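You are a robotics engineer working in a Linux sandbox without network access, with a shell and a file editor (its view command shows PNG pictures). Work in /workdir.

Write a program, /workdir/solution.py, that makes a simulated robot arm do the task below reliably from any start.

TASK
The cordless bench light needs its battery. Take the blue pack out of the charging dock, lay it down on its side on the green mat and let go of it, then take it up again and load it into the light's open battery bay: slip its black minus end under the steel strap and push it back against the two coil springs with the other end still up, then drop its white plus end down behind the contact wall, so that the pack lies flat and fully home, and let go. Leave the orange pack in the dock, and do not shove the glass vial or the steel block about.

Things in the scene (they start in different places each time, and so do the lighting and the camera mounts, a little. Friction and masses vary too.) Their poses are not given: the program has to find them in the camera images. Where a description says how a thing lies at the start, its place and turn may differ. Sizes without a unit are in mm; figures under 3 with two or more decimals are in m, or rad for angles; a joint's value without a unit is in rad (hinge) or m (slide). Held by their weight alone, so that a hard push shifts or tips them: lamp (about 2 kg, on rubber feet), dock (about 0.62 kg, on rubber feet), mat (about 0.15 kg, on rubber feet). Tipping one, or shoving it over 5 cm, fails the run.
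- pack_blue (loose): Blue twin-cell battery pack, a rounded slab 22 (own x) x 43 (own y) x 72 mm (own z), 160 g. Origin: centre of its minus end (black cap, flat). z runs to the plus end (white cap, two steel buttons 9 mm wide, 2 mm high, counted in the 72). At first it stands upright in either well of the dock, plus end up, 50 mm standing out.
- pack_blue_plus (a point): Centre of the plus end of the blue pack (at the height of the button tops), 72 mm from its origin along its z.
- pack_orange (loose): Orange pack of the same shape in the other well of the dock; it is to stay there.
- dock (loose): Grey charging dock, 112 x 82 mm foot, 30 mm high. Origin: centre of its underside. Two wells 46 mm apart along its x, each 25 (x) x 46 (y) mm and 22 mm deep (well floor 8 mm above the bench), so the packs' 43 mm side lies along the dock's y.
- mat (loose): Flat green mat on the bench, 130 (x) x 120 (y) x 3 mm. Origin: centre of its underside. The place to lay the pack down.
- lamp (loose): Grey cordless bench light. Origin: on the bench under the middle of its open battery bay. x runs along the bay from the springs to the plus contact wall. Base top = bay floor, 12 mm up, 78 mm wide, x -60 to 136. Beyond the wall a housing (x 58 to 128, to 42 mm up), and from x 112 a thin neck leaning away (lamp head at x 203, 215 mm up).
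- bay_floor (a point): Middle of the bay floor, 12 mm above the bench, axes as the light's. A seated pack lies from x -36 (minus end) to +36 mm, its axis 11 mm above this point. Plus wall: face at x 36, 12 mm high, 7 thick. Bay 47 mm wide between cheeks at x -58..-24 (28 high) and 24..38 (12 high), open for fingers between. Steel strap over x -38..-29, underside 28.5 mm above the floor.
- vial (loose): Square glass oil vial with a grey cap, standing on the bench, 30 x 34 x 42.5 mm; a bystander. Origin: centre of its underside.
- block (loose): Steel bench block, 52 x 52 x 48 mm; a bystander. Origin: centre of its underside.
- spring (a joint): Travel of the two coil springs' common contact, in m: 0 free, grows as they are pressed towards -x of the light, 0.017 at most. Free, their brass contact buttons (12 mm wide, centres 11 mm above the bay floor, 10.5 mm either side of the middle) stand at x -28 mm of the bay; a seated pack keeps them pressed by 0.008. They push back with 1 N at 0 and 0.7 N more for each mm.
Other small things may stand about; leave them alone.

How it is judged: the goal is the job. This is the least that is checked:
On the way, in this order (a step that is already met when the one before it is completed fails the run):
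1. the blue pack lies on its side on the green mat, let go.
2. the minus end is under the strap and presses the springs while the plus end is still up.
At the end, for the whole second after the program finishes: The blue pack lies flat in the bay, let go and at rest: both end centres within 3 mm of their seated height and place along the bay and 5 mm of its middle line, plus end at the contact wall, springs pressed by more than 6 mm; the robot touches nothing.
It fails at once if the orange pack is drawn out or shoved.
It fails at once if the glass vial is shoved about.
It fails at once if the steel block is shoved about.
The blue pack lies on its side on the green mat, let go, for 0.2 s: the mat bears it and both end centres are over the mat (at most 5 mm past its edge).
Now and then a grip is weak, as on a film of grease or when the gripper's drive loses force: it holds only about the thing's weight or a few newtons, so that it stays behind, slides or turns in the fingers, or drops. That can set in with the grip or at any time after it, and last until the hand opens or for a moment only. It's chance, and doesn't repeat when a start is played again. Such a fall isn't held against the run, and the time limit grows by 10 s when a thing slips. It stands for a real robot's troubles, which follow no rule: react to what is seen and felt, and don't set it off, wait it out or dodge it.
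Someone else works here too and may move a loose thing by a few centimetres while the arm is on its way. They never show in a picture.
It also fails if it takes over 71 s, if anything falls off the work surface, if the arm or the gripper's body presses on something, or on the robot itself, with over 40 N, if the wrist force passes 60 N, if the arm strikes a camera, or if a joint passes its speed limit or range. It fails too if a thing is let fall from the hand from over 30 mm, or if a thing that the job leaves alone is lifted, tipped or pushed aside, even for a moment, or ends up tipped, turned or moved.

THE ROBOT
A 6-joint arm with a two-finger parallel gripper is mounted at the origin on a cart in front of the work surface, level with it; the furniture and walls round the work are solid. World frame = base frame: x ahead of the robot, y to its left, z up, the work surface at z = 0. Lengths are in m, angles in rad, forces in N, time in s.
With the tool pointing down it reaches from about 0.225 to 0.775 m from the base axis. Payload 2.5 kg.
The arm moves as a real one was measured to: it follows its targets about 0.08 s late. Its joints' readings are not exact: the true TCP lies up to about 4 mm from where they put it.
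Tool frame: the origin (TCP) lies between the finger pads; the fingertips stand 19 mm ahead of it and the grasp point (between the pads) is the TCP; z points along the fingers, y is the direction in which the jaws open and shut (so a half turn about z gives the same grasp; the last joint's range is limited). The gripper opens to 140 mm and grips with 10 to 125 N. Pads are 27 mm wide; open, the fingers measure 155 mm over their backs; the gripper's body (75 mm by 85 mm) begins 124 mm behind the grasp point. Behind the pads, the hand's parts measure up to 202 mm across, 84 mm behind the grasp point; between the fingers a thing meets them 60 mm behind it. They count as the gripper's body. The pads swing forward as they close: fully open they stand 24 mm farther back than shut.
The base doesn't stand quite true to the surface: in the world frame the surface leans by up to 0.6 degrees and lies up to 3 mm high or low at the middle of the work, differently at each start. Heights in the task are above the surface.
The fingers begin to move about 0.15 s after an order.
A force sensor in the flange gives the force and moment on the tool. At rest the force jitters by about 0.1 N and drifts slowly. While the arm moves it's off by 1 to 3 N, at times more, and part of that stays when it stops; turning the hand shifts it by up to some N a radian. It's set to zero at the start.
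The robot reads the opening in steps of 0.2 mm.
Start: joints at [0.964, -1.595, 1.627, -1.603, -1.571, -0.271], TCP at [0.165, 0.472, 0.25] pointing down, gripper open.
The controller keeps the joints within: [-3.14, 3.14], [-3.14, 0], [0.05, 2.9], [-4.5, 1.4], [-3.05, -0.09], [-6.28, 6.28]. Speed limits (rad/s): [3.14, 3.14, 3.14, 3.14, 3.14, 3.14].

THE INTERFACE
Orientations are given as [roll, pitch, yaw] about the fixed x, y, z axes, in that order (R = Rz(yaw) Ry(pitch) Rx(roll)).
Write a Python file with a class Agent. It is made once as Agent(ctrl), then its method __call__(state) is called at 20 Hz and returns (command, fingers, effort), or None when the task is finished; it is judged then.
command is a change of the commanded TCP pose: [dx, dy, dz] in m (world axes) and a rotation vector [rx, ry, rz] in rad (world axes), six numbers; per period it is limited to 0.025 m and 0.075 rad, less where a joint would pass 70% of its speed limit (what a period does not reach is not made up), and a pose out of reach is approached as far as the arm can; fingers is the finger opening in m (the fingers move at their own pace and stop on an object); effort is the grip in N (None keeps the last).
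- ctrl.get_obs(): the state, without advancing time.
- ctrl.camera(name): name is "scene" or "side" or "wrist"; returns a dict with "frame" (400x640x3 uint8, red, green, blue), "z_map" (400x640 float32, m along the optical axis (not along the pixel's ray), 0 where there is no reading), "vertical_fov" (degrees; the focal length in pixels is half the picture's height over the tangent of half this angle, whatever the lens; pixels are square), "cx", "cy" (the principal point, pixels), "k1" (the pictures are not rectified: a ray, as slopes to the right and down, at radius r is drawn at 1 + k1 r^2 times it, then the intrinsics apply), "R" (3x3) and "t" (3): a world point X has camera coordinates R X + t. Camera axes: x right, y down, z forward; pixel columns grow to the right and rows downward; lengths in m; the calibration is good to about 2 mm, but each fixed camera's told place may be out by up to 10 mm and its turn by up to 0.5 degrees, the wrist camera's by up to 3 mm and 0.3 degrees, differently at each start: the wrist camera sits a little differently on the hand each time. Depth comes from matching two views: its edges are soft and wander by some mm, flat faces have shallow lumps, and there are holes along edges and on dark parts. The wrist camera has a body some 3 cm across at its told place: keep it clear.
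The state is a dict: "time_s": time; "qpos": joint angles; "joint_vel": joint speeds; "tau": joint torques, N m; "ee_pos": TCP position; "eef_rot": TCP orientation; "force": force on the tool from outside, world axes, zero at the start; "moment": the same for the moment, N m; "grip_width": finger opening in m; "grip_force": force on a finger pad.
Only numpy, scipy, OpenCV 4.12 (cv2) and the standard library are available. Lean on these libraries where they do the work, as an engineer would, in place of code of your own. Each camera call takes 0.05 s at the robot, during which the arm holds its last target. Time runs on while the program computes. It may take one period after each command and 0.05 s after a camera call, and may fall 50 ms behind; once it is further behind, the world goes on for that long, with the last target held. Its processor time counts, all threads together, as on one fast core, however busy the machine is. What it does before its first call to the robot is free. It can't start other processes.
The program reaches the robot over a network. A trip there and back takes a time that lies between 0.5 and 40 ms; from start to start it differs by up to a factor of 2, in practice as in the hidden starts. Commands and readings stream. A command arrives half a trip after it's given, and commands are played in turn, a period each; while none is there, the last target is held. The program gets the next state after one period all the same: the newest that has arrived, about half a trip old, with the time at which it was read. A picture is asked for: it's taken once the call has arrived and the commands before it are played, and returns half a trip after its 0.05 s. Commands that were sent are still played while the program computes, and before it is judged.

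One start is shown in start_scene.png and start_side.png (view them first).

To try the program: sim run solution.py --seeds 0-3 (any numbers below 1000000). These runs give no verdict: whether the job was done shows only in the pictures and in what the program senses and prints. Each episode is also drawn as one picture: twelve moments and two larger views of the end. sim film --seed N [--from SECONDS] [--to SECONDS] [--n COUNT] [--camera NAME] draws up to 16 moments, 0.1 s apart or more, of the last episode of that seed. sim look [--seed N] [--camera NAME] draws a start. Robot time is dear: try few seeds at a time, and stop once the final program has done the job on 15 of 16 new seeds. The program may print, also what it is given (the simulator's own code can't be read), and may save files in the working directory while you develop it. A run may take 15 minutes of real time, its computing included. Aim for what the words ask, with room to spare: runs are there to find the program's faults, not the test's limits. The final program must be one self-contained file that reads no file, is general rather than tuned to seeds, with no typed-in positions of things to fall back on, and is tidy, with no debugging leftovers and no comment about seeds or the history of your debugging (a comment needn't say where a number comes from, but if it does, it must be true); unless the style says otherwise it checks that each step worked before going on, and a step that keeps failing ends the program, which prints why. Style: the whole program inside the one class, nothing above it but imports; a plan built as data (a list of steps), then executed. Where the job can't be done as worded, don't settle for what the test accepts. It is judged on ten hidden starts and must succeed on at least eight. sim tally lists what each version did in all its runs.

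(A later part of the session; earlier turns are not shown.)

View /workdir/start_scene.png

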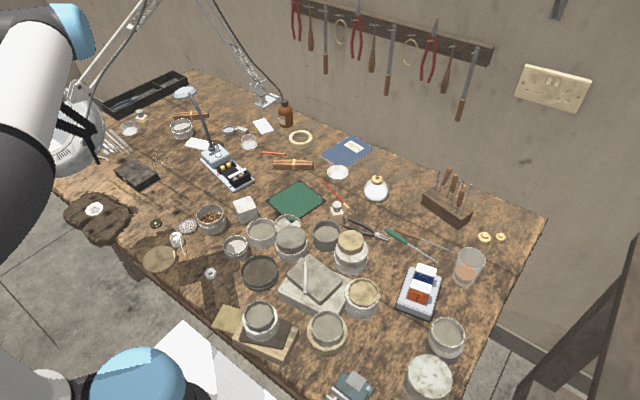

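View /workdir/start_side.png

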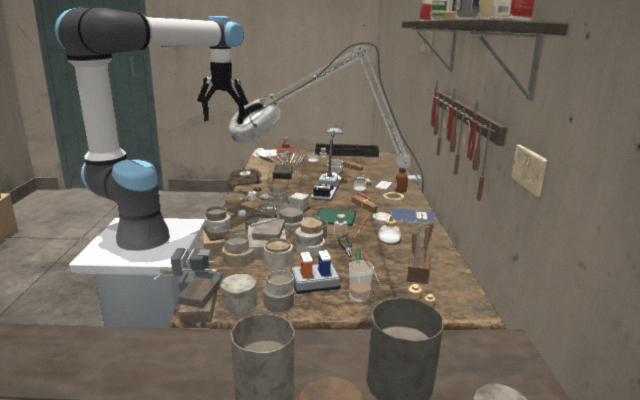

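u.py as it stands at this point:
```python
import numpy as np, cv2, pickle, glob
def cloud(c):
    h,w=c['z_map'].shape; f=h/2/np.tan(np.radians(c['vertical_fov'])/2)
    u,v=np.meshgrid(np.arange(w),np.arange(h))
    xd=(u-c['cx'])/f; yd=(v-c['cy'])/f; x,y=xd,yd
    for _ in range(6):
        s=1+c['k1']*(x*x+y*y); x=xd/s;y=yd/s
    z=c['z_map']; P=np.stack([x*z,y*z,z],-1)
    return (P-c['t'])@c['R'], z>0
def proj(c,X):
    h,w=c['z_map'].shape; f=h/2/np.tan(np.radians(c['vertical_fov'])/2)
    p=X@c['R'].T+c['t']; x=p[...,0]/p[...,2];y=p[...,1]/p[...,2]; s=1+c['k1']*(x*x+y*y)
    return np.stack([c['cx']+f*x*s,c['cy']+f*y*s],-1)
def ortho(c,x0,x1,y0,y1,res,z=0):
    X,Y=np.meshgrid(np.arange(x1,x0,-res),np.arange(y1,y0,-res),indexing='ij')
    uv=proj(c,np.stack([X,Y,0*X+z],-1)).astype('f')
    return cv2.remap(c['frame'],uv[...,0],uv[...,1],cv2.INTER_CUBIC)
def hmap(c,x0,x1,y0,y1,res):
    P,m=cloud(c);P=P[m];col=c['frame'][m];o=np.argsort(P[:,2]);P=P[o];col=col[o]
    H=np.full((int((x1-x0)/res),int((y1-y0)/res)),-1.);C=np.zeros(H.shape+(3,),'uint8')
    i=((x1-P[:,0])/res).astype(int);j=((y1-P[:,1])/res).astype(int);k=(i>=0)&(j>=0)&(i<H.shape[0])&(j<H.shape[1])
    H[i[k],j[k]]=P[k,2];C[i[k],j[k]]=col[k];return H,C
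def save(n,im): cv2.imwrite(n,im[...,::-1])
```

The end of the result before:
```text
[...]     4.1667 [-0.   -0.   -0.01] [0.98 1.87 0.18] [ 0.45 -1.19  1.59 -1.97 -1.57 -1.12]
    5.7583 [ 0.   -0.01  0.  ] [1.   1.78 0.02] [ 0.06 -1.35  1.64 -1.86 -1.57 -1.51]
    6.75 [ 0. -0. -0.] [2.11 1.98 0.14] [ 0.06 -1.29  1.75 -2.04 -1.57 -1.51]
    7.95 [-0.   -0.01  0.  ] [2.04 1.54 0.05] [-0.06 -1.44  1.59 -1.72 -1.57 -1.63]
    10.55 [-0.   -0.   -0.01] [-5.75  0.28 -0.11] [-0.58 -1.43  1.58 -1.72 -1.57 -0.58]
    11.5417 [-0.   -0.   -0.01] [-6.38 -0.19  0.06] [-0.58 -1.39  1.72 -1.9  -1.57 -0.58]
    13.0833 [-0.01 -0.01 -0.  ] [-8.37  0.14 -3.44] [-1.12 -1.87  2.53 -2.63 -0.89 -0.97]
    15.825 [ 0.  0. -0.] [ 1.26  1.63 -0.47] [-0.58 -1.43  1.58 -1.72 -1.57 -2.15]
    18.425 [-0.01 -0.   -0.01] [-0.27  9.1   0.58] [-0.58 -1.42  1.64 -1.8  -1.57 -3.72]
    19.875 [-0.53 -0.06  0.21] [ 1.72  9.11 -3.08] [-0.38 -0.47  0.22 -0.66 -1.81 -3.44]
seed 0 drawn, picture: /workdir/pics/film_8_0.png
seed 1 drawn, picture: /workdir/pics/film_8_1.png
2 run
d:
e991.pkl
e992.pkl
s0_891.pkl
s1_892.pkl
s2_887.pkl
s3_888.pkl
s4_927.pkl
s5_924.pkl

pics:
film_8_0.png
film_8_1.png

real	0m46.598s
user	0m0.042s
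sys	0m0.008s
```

```bash
cd /workdir; python3 -c "
from u import *
L,T=pickle.load(open('d/e991.pkl','rb'))
def dv(c):
  P,m=cloud(c); im=cv2.applyColorMap(np.clip((P[...,2]+.01)/.1*255,0,255).astype('uint8'),cv2.COLORMAP_TURBO)[...,::-1].copy();im[~m]=0;return im
save('a.png',np.vstack([np.hstack([L[i]['frame'],dv(L[i])]) for i in (1,2,3,5)]))
save('b.png',np.vstack([np.hstack([L[i]['frame'],dv(L[i])]) for i in (8,9,10,12)]))
for c in L[1:]: z=c['z_map'];print(z[z>0].min())
"
```

View /workdir/a.png

View /workdir/b.png

View /workdir/pics/film_8_0.png

```text
0.07291809
0.07258277
0.07284558
0.07288523
0.07275028
0.07274987
0.07270418
0.072676755
0.07293698
0.07301841
0.072477646
0.07266663
```

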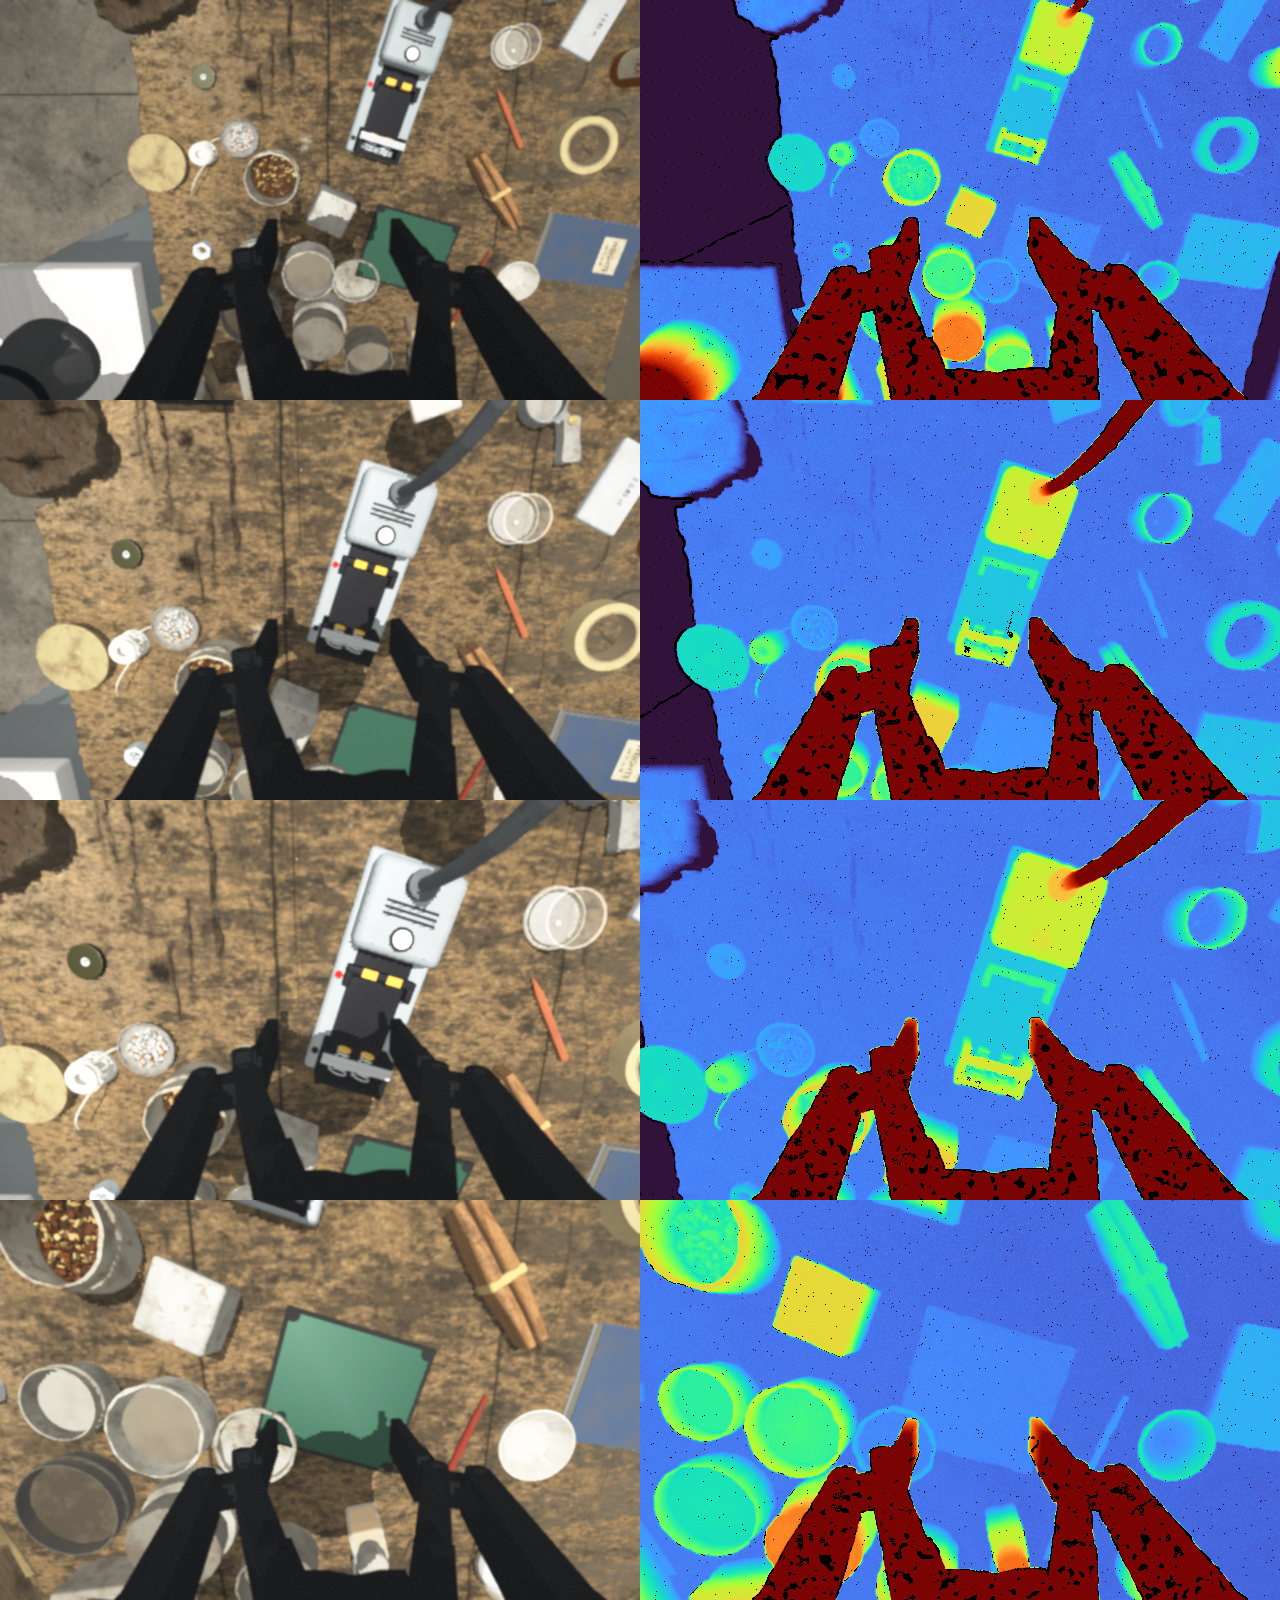

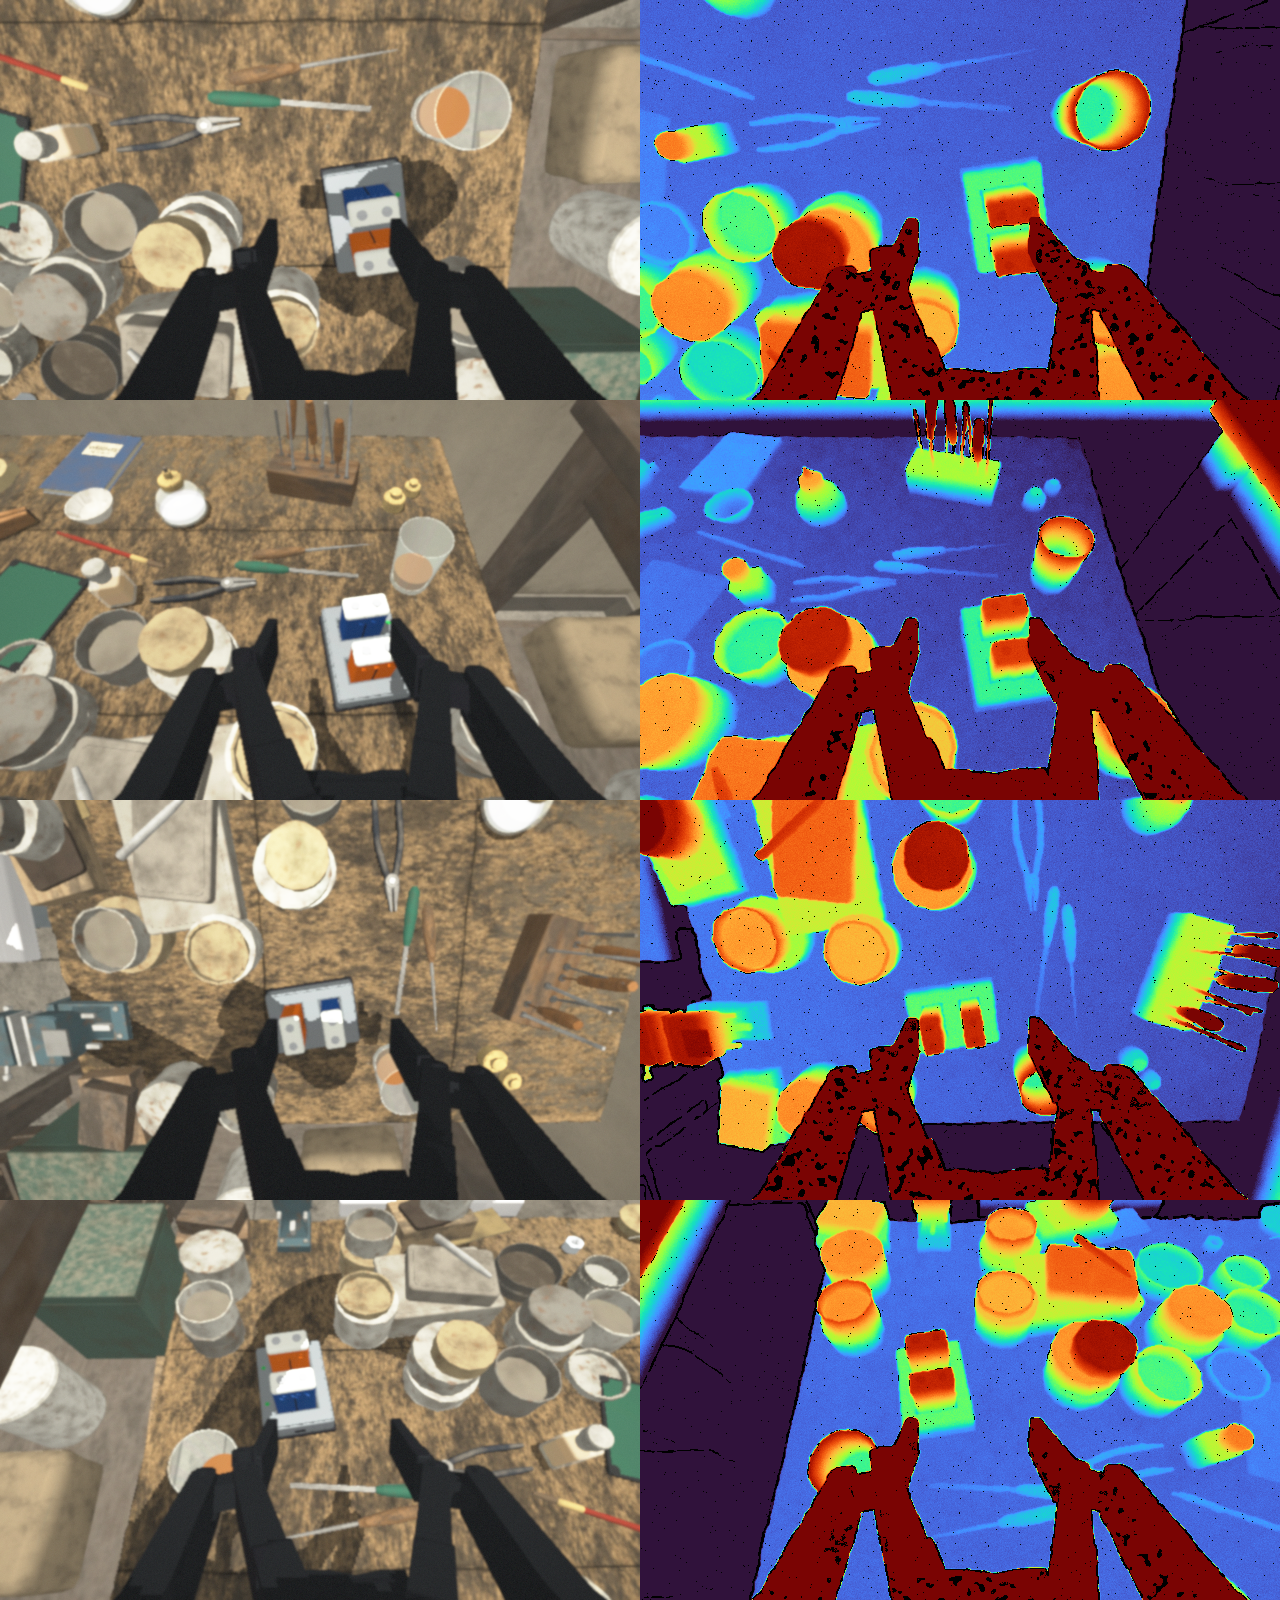

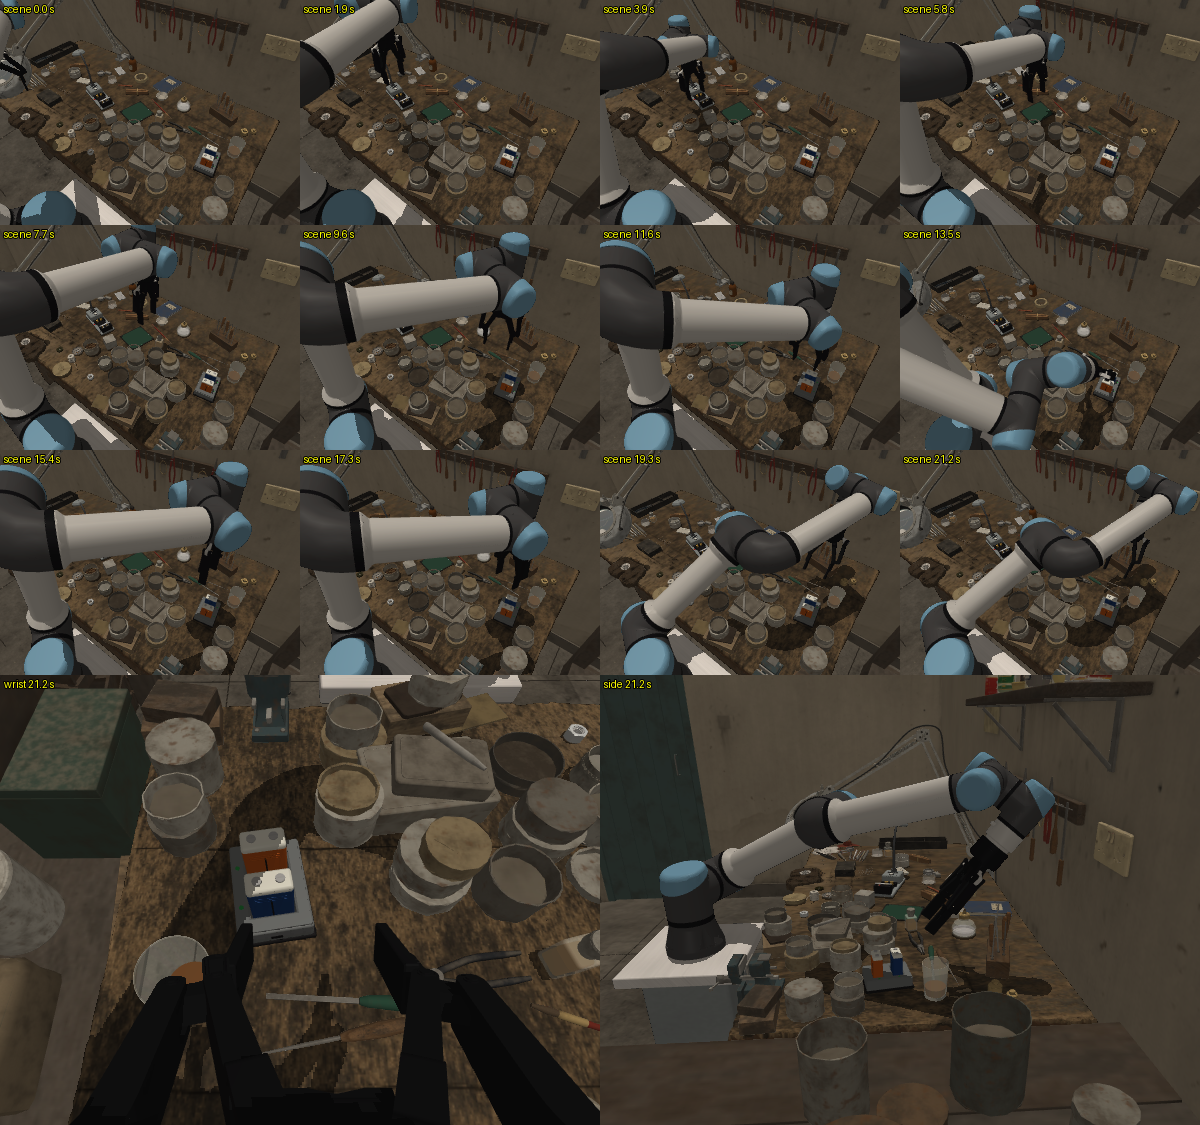

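```bash
cd /workdir; cat > m.py <<'E'
from u import *
from scipy.spatial.transform import Rotation as Ro
def scat(P,col,a,b,lo,hi,s=4000):
    im=np.full((int((hi[1]-lo[1])*s),int((hi[0]-lo[0])*s),3),255,'uint8')
    for g in np.arange(np.ceil(lo[0]*100),hi[0]*100): x=int((g/100-lo[0])*s); im[:,min(x,im.shape[1]-1)]=200; cv2.putText(im,'%d'%(g*10),(x,10),0,.33,(0,0,0))
    for g in np.arange(np.ceil(lo[1]*100),hi[1]*100): y=int((g/100-lo[1])*s); im[min(y,im.shape[0]-1)]=200; cv2.putText(im,'%d'%(g*10),(0,y),0,.33,(0,0,0))
    for p,c in zip(P,col): cv2.circle(im,(int((p[a]-lo[0])*s),int((p[b]-lo[1])*s)),1,tuple(int(v) for v in c),-1)
    return im
def turbo(v,a,b): return cv2.applyColorMap(np.clip((v-a)/(b-a)*255,0,255).astype('uint8').reshape(-1,1),cv2.COLORMAP_TURBO)[:,0,::-1]
if __name__=='__main__':
  rows=[]
  for f in ('d/e991.pkl','d/e992.pkl'):
    L,T=pickle.load(open(f,'rb')); c=L[1]; st=c['st']; P,m=cloud(c)
    R=Ro.from_euler('xyz',st['eef_rot']).as_matrix(); Q=(P[m]-st['ee_pos'])@R; Q=Q[Q[:,2]<.04]
    print(st['grip_width'],(-c['R'].T@c['t']-st['ee_pos'])@R)
    rows.append(np.hstack([scat(Q,turbo(Q[:,0],0,.045),1,2,(-.11,-.14),(.11,.03)),scat(Q,turbo(Q[:,1],-.1,.1),0,2,(-.03,-.14),(.06,.03))]))
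  save('a.png',np.vstack(rows))
  L,T=pickle.load(open('d/e991.pkl','rb'));L2,T=pickle.load(open('d/e992.pkl','rb'))
  z=lambda im:cv2.resize(im,None,fx=4,fy=4,interpolation=cv2.INTER_CUBIC)
  save('b.png',np.vstack([np.hstack([z(L[3]['frame'][40:300,300:470]),z(L[8]['frame'][90:350,280:450])])]))
  for i in (8,9,10,12):
    c=L[i];P,m=cloud(c);h=cv2.cvtColor(c['frame'],cv2.COLOR_RGB2HSV);k=m&(h[...,0]>95)&(h[...,0]<130)&(h[...,1]>80)&(P[...,2]<.1)&(P[...,2]>.03)
    print(k.sum(),np.percentile(h[k],[5,25,50,75,95],axis=0).T,np.percentile(P[k],[2,50,98],axis=0).T.round(4))
    k=m&(h[...,0]>95)&(h[...,0]<130)&(h[...,1]>60)&(P[...,0]>.75)
    if k.sum():print('book',np.percentile(h[k],[5,50,95],axis=0).T)
E
python3 m.py
```

View /workdir/a.png

View /workdir/b.png

```text
0.08004 [ 0.08184582 -0.00969988 -0.20471082]
0.08004 [ 0.08184396 -0.00970117 -0.20471246]
521 [[108. 109. 109. 109. 110.]
 [109. 162. 175. 179. 185.]
 [ 97. 106. 107. 109. 118.]] [[ 0.5359  0.5446  0.5471]
 [-0.2419 -0.2208 -0.2026]
 [ 0.0311  0.052   0.0695]]
664 [[108.   109.   109.   109.   110.  ]
 [116.45 172.   177.   181.   186.  ]
 [ 95.15 103.   105.   110.25 124.  ]] [[ 0.5197  0.5231  0.5323]
 [-0.2436 -0.221  -0.2021]
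 [ 0.0311  0.0497  0.0671]]
book [[107. 108. 109.]
 [ 63.  75.  87.]
 [146. 151. 156.]]
172 [[108.   108.   109.   109.   110.  ]
 [ 89.55 148.75 180.5  185.25 189.45]
 [121.55 123.   124.   126.   135.  ]] [[ 0.5209  0.5303  0.5404]
 [-0.2085 -0.2057 -0.2039]
 [ 0.0308  0.0521  0.0687]]
708 [[108. 108. 109. 109. 110.]
 [109. 164. 174. 178. 183.]
 [102. 111. 113. 119. 137.]] [[ 0.5444  0.5493  0.5524]
 [-0.2456 -0.2259 -0.2063]
 [ 0.0313  0.0526  0.072 ]]
```

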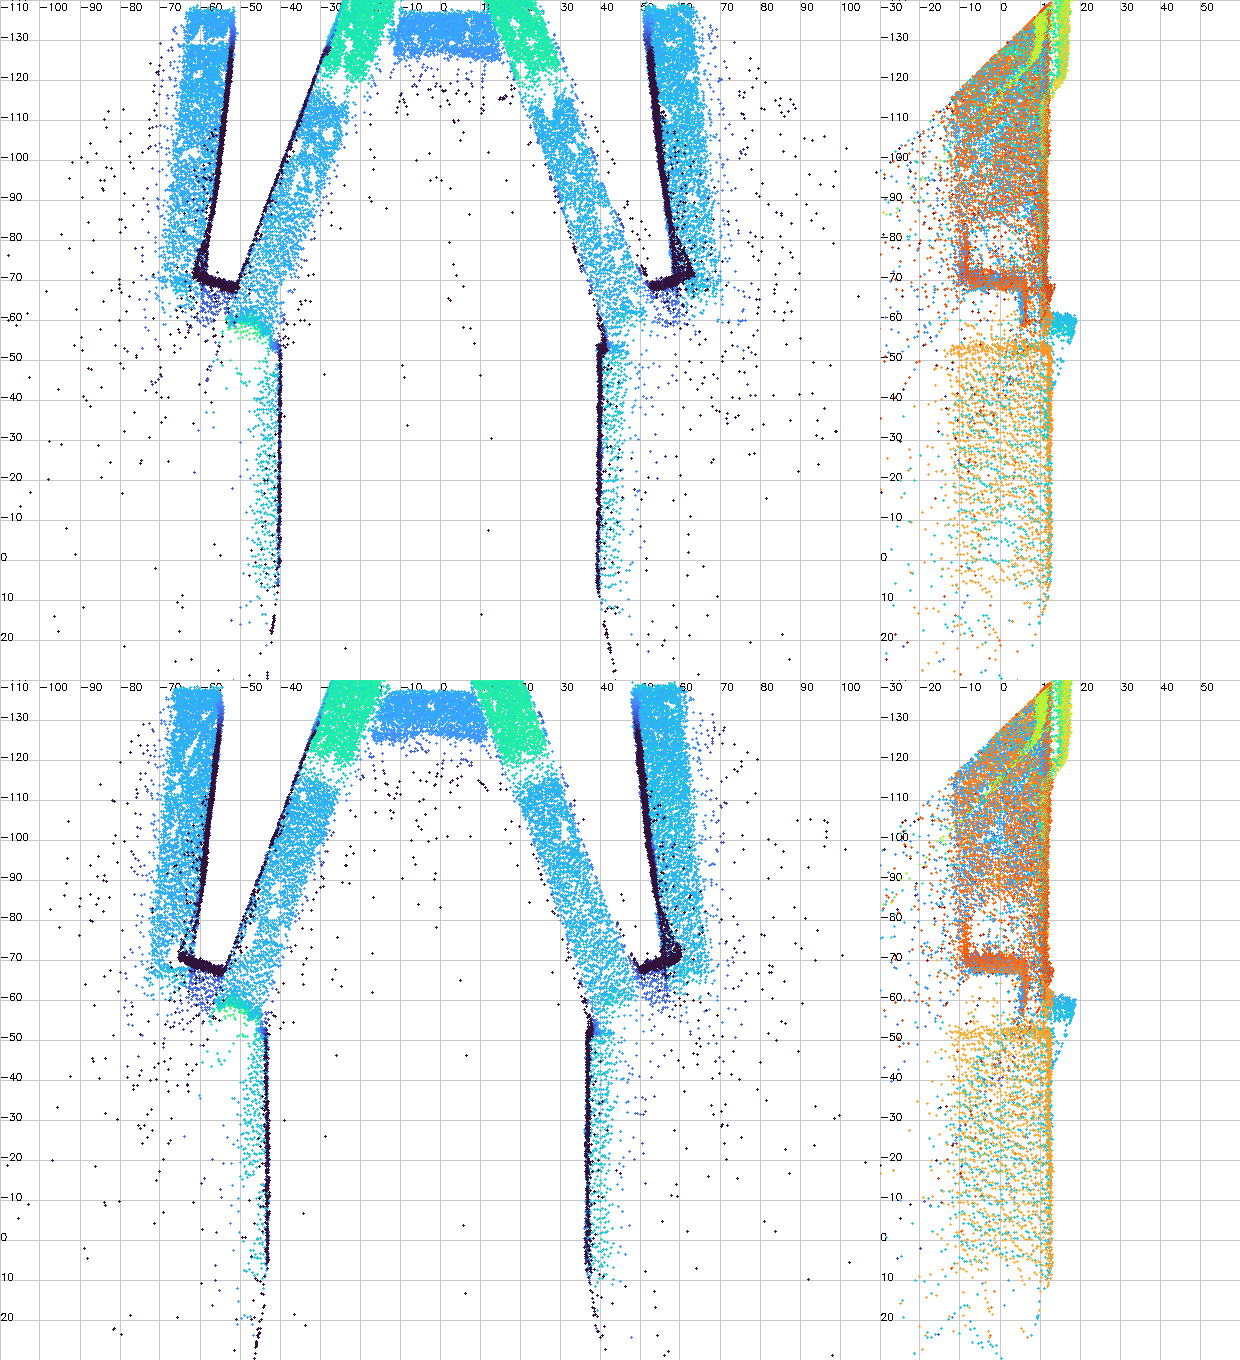

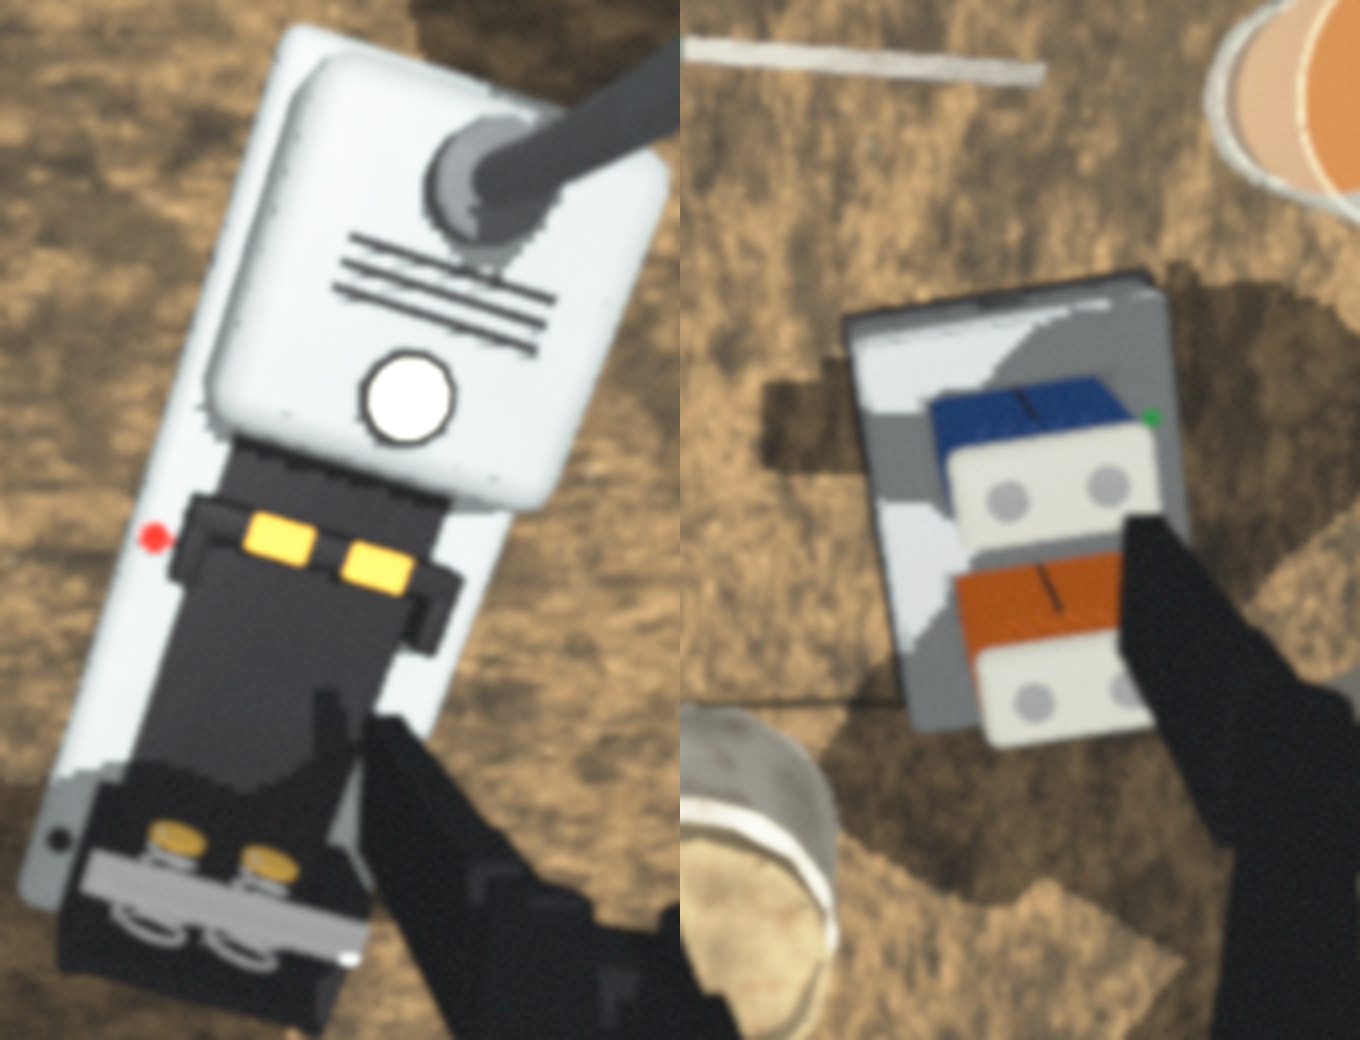

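```bash
cd /workdir; cat > m2.py <<'E'
from m import *
L,T=pickle.load(open('d/e991.pkl','rb')); c=L[2]; P,m=cloud(c); h=cv2.cvtColor(c['frame'],cv2.COLOR_RGB2HSV)
k=m&(P[...,2]>.036)&(P[...,2]<.048)&(P[...,1]>.46)&(P[...,1]<.58)&(abs(P[...,0]-.53)<.07)
(cx,cy),sz,a=cv2.minAreaRect(P[k][:,:2].astype('f'));print(cx,cy,sz,a,np.median(P[k][:,2]))
yaw=np.radians(a if a>45 else a+90); R=Ro.from_euler('z',yaw).as_matrix(); o=np.array([cx,cy,np.median(P[k][:,2])-.042])-R[:,0]*.093
ims=[]
for c in (L[2],L[3]):
  P,m=cloud(c);Q=(P[m]-o)@R; col=c['frame'][m];k=(abs(Q[:,1])<.06)&(Q[:,0]>-.08)&(Q[:,0]<.15)&(Q[:,2]<.06);Q=Q[k];col=col[k]
  ims.append(scat(Q,turbo(Q[:,2],0,.045),0,1,(-.08,-.06),(.15,.06),5000))
  k=abs(Q[:,1])<.035
  ims.append(scat(Q[k]*[1,1,-1],turbo(abs(Q[k,1]),0,.035),0,2,(-.08,-.055),(.15,.01),5000))
save('a.png',np.vstack(ims))
rows=[]
for f in sorted(glob.glob('d/s*')):
    d=pickle.load(open(f,'rb')); c=d['wrist']; st=d['obs']; P,m=cloud(c)
    R=Ro.from_euler('xyz',st['eef_rot']).as_matrix(); Q=(P[m]-st['ee_pos'])@R; Q=Q[(Q[:,2]<.02)&(Q[:,0]<.03)]
    rows.append(np.hstack([scat(Q,turbo(Q[:,0],-.015,.025),1,2,(-.11,-.14),(.11,.01)),scat(Q,turbo(Q[:,1],-.1,.1),0,2,(-.03,-.14),(.03,.01))]))
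save('b.png',np.vstack(rows[:2]))
E
python3 m2.py
```

View /workdir/a.png

View /workdir/b.png

```text
0.5562809705734253 0.4934585690498352 (0.08385582268238068, 0.06648624688386917) 0.042417172342538834 0.04610466908174615
```

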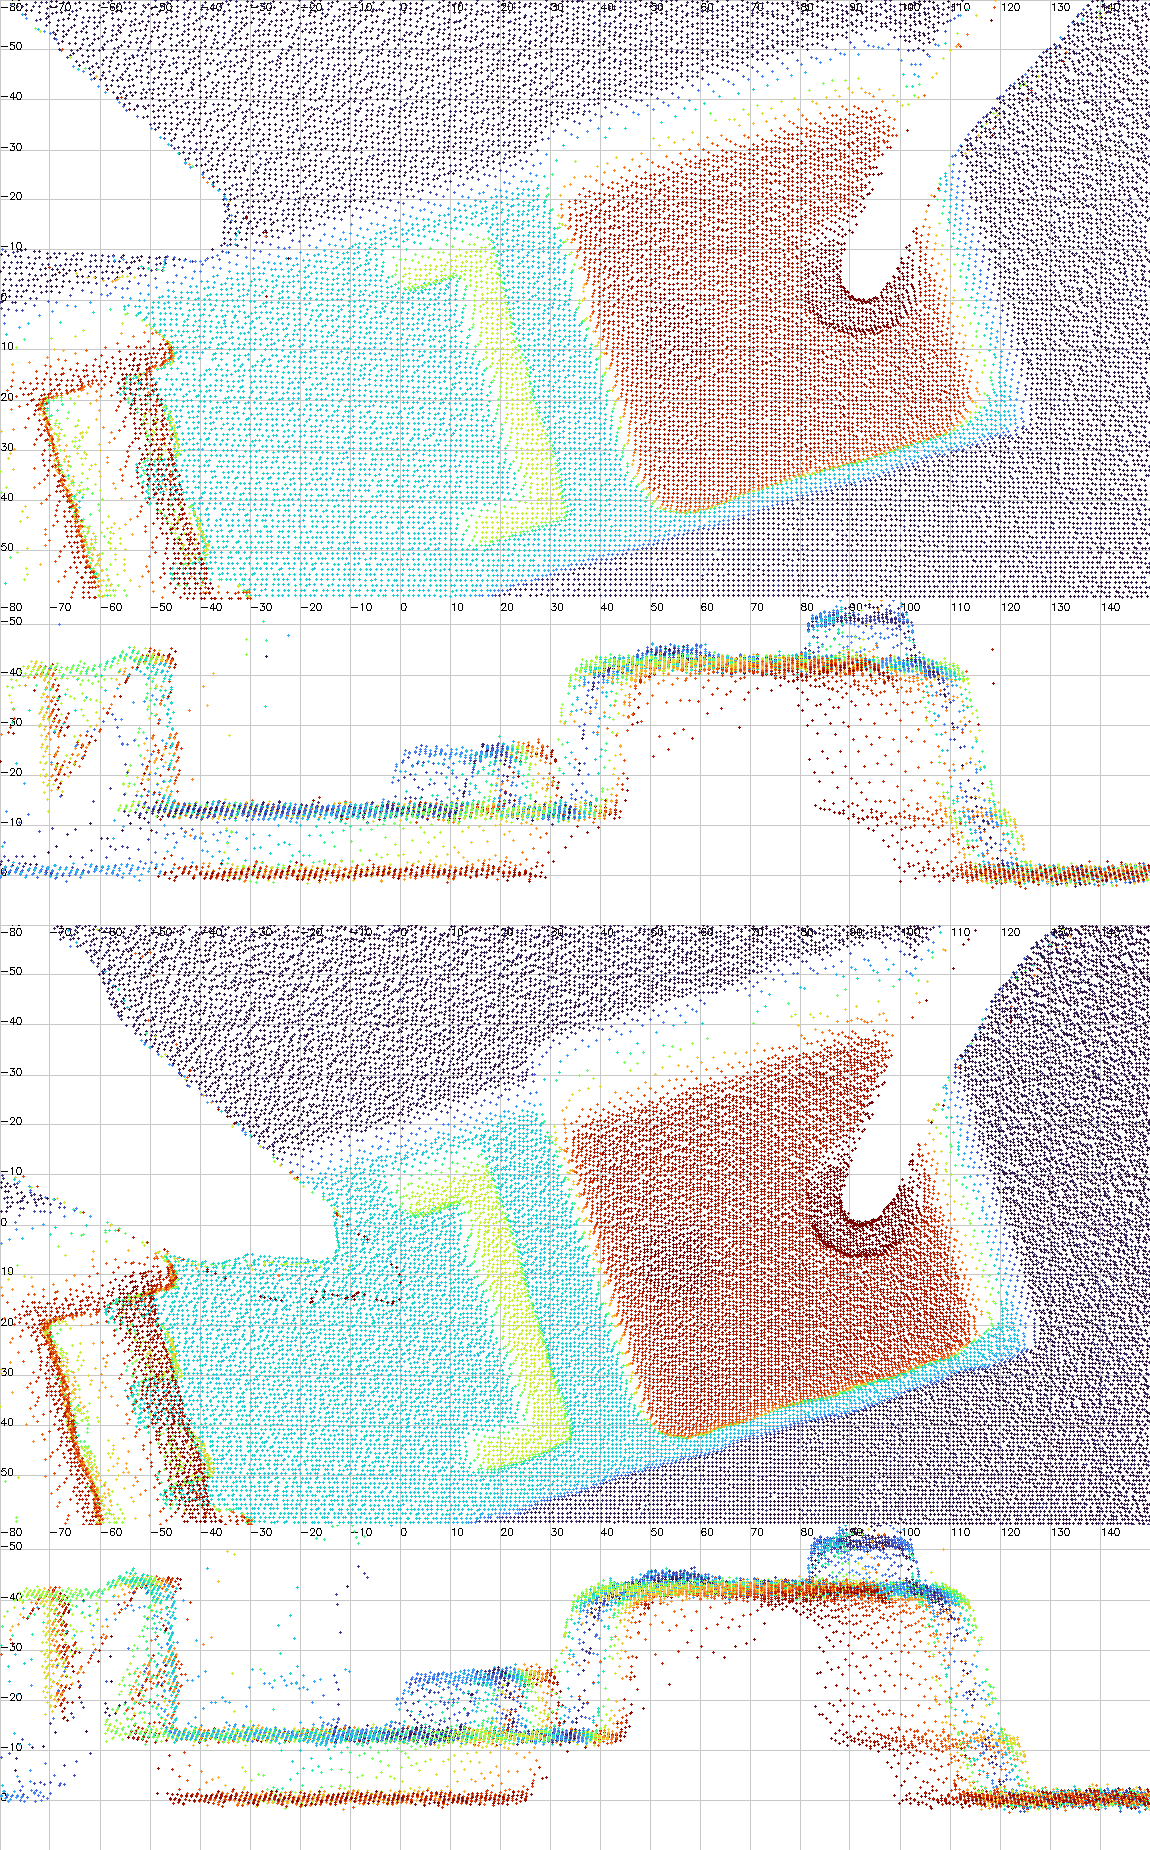

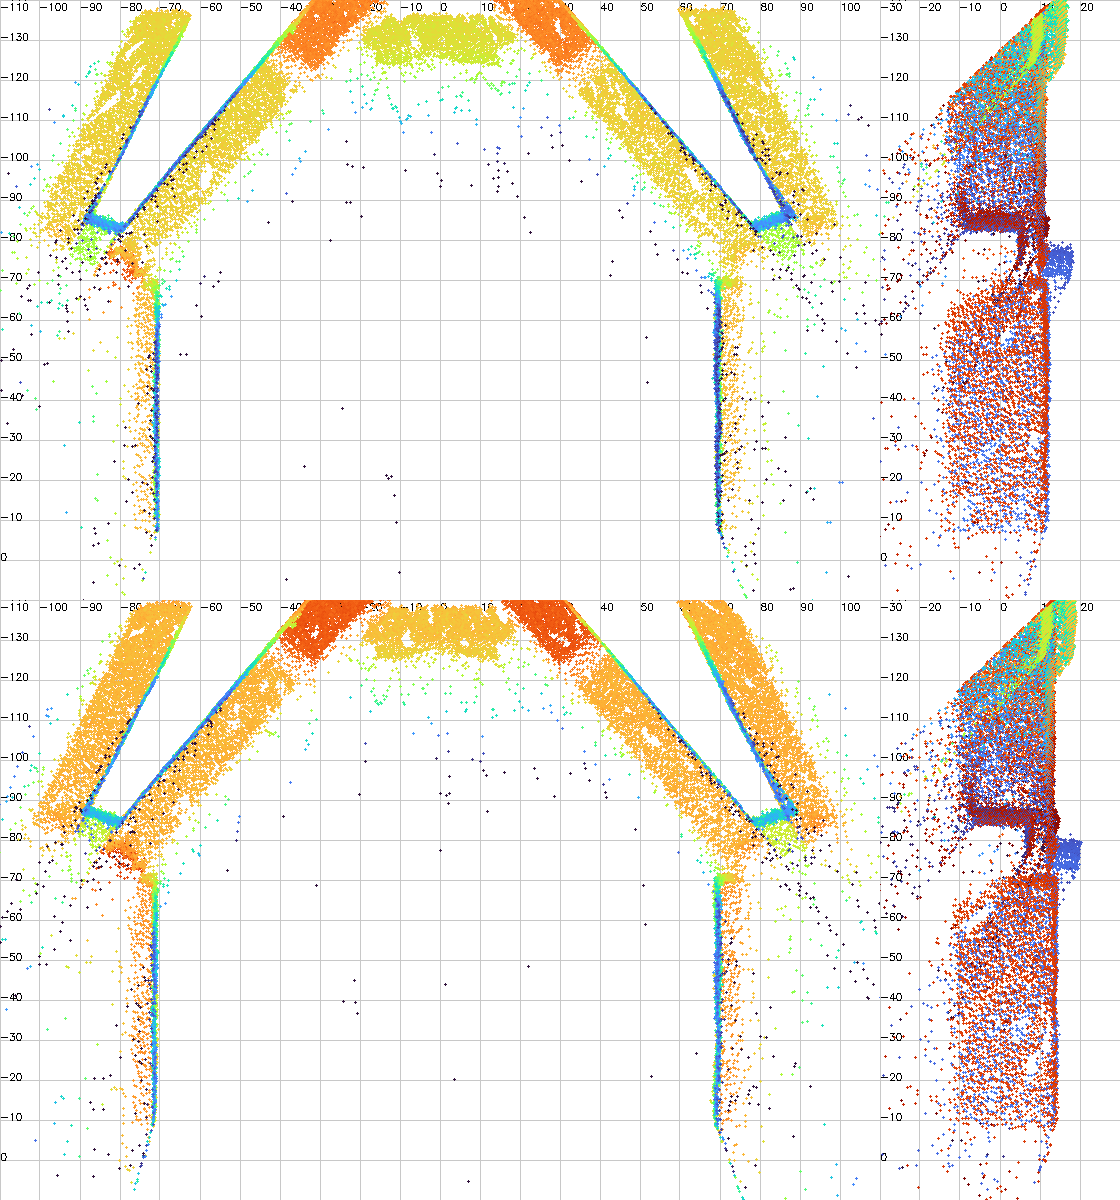

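```bash
cd /workdir; cat > m3.py <<'E'
from m import *
from scipy.optimize import least_squares
import time
LAMP=np.array([[-400,400,-400,400,-50,0,0],[-60,136,-39,39,-20,12,2],[58,128,-33,33,0,42,5],[36,43,-28,28,0,24,0],
 [24,38,23.5,28.5,0,24,0],[24,38,-28.5,-23.5,0,24,0],[-58,-24,23.5,28.5,0,40,0],[-58,-24,-28.5,-23.5,0,40,0],[-38,-29,-28.5,28.5,40.5,42.5,0],[-58,-53,-28,28,0,40,0]])/1e3
def sdf(Q,B):
    c=(B[:,0:6:2]+B[:,1:6:2])/2;h=(B[:,1:6:2]-B[:,0:6:2])/2-B[:,6:]
    q=abs(Q[:,None]-c)-h
    return (np.linalg.norm(np.maximum(q,0),axis=2)+np.minimum(q.max(2),0)-B[:,6]).min(1)
def fit(P,B,R,p,s):
    f=lambda x:sdf((P-p-x[:3])@(Ro.from_rotvec(x[3:]).as_matrix()@R),B)
    x=least_squares(f,np.zeros(6),loss='cauchy',f_scale=s,x_scale=[1,1,1,15,15,15],max_nfev=25,ftol=1e-4).x
    return Ro.from_rotvec(x[3:]).as_matrix()@R,p+x[:3]
ims=[]
for f,o,yaw in(('d/e991.pkl',(.535,.415,.004),1.3),):
  L,T=pickle.load(open(f,'rb'));o=np.array(o);R=Ro.from_euler('z',yaw).as_matrix()
  for c in (L[1],L[2],L[3]):
    P,m=cloud(c);P=P[m];t=time.time()
    for s in (.004,.001):
      Q=(P-o)@R;k=(abs(Q[:,1])<.05)&(Q[:,0]>-.07)&(Q[:,0]<.145)&(Q[:,2]<.046);R,o=fit(P[k][::max(1,k.sum()//3000)],LAMP,R,o,s)
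    print(o,Ro.from_matrix(R).as_euler('xyz',degrees=True),time.time()-t)
    X,Y=np.meshgrid(np.arange(-.08,.15,.0002),np.arange(-.06,.06,.0002));uv=proj(c,np.stack([X,Y,0*X+.024],-1)@R.T+o).astype('f');im=cv2.remap(c['frame'],uv[...,0],uv[...,1],cv2.INTER_CUBIC)
    h=cv2.cvtColor(im,cv2.COLOR_RGB2HSV);k=(h[...,1]>120)&(h[...,2]>200)&(abs(X-.04)<.01)&(abs(Y)<.025);print(' brass',X[k].mean(),Y[k].mean())
    Q=(P-o)@R;k=(abs(Q[:,1])<.06)&(Q[:,0]>-.08)&(Q[:,0]<.15)&(Q[:,2]<.06);Q=Q[k]
  ims.append(scat(Q,turbo(Q[:,2],0,.045),0,1,(-.08,-.06),(.15,.06),5000))
  k=abs(Q[:,1])<.02
  ims.append(scat(Q[k]*[1,1,-1],turbo(abs(Q[k,1]),0,.02),0,2,(-.08,-.055),(.15,.01),5000));ims.append(im[:,:ims[0].shape[1]])
save('a.png',np.vstack([i[:,:1149] for i in ims]))
for f in sorted(glob.glob('d/s*')):
    d=pickle.load(open(f,'rb')); c=d['wrist']; st=d['obs']; P,m=cloud(c)
    R=Ro.from_euler('xyz',st['eef_rot']).as_matrix(); Q=(P[m]-st['ee_pos'])@R
    k=(abs(Q[:,2]+.035)<.02)&(abs(Q[:,0])<.008)&(abs(abs(Q[:,1])-.07)<.006);a,b=np.median(Q[k&(Q[:,1]>0),1]),np.median(Q[k&(Q[:,1]<0),1]);y=(a+b)/2;Q[:,1]-=y
    k=(abs(Q[:,2]+.04)<.022)&(abs(Q[:,0]-.013)<.007)&(abs(abs(Q[:,1])-.073)<.002);x=np.median(Q[k,0])
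    k2=(abs(Q[:,2]+.085)<.008)&(abs(Q[:,0]-x+.0135)<.006)&(abs(abs(Q[:,1])-.084)<.002)
    dark=c['frame'].max(2)<45; 
    tips=[]
    for s in (-1,1):
      zz=np.arange(-.02,.01,.0001);uv=proj(c,np.c_[0*zz+x,0*zz+y+s*.0735,zz]@R.T+st['ee_pos']).astype('f');g=cv2.remap(c['frame'].mean(2).astype('f'),uv[None,:,0],uv[None,:,1],1)[0];tips.append(zz[np.argmax(g>(g[0]+g[-1])/2)])
    print(np.round(np.array([a-b,y,x,np.median(Q[k2,2]),*tips])*1e3,2),k.sum(),k2.sum())
E
python3 m3.py
```

View /workdir/a.png

```text
[0.52798348 0.38491566 0.0037553 ] [ 0.13245158  0.27711429 73.32133975] 0.5577743053436279
 brass 0.03835247184577548 7.936629127660064e-05
[0.52870426 0.38582829 0.00501535] [-0.0766023   0.33462502 73.48617538] 0.3019108772277832
 brass 0.038447404776004966 -0.00032701795934513895
[0.5286862  0.38633302 0.00506062] [-4.01150074e-02  3.89972615e-01  7.35129243e+01] 0.23832201957702637
 brass 0.03842886274510143 -0.00048074509803957486
[140.42  -0.66  11.7  -84.73  -4.3   -6.2 ] 453 566
[140.85  -0.93  13.79 -85.98  -6.6   -7.6 ] 416 551
[140.11  -0.32  12.17 -86.2   -7.7   -6.  ] 449 540
[140.43  -3.04  12.59 -85.29  -7.2   -5.7 ] 467 564
[140.4   -0.25  15.64 -83.71  -4.1   -6.1 ] 439 557
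[140.7   -1.09  14.17 -82.48  -3.7   -1.8 ] 507 548
```

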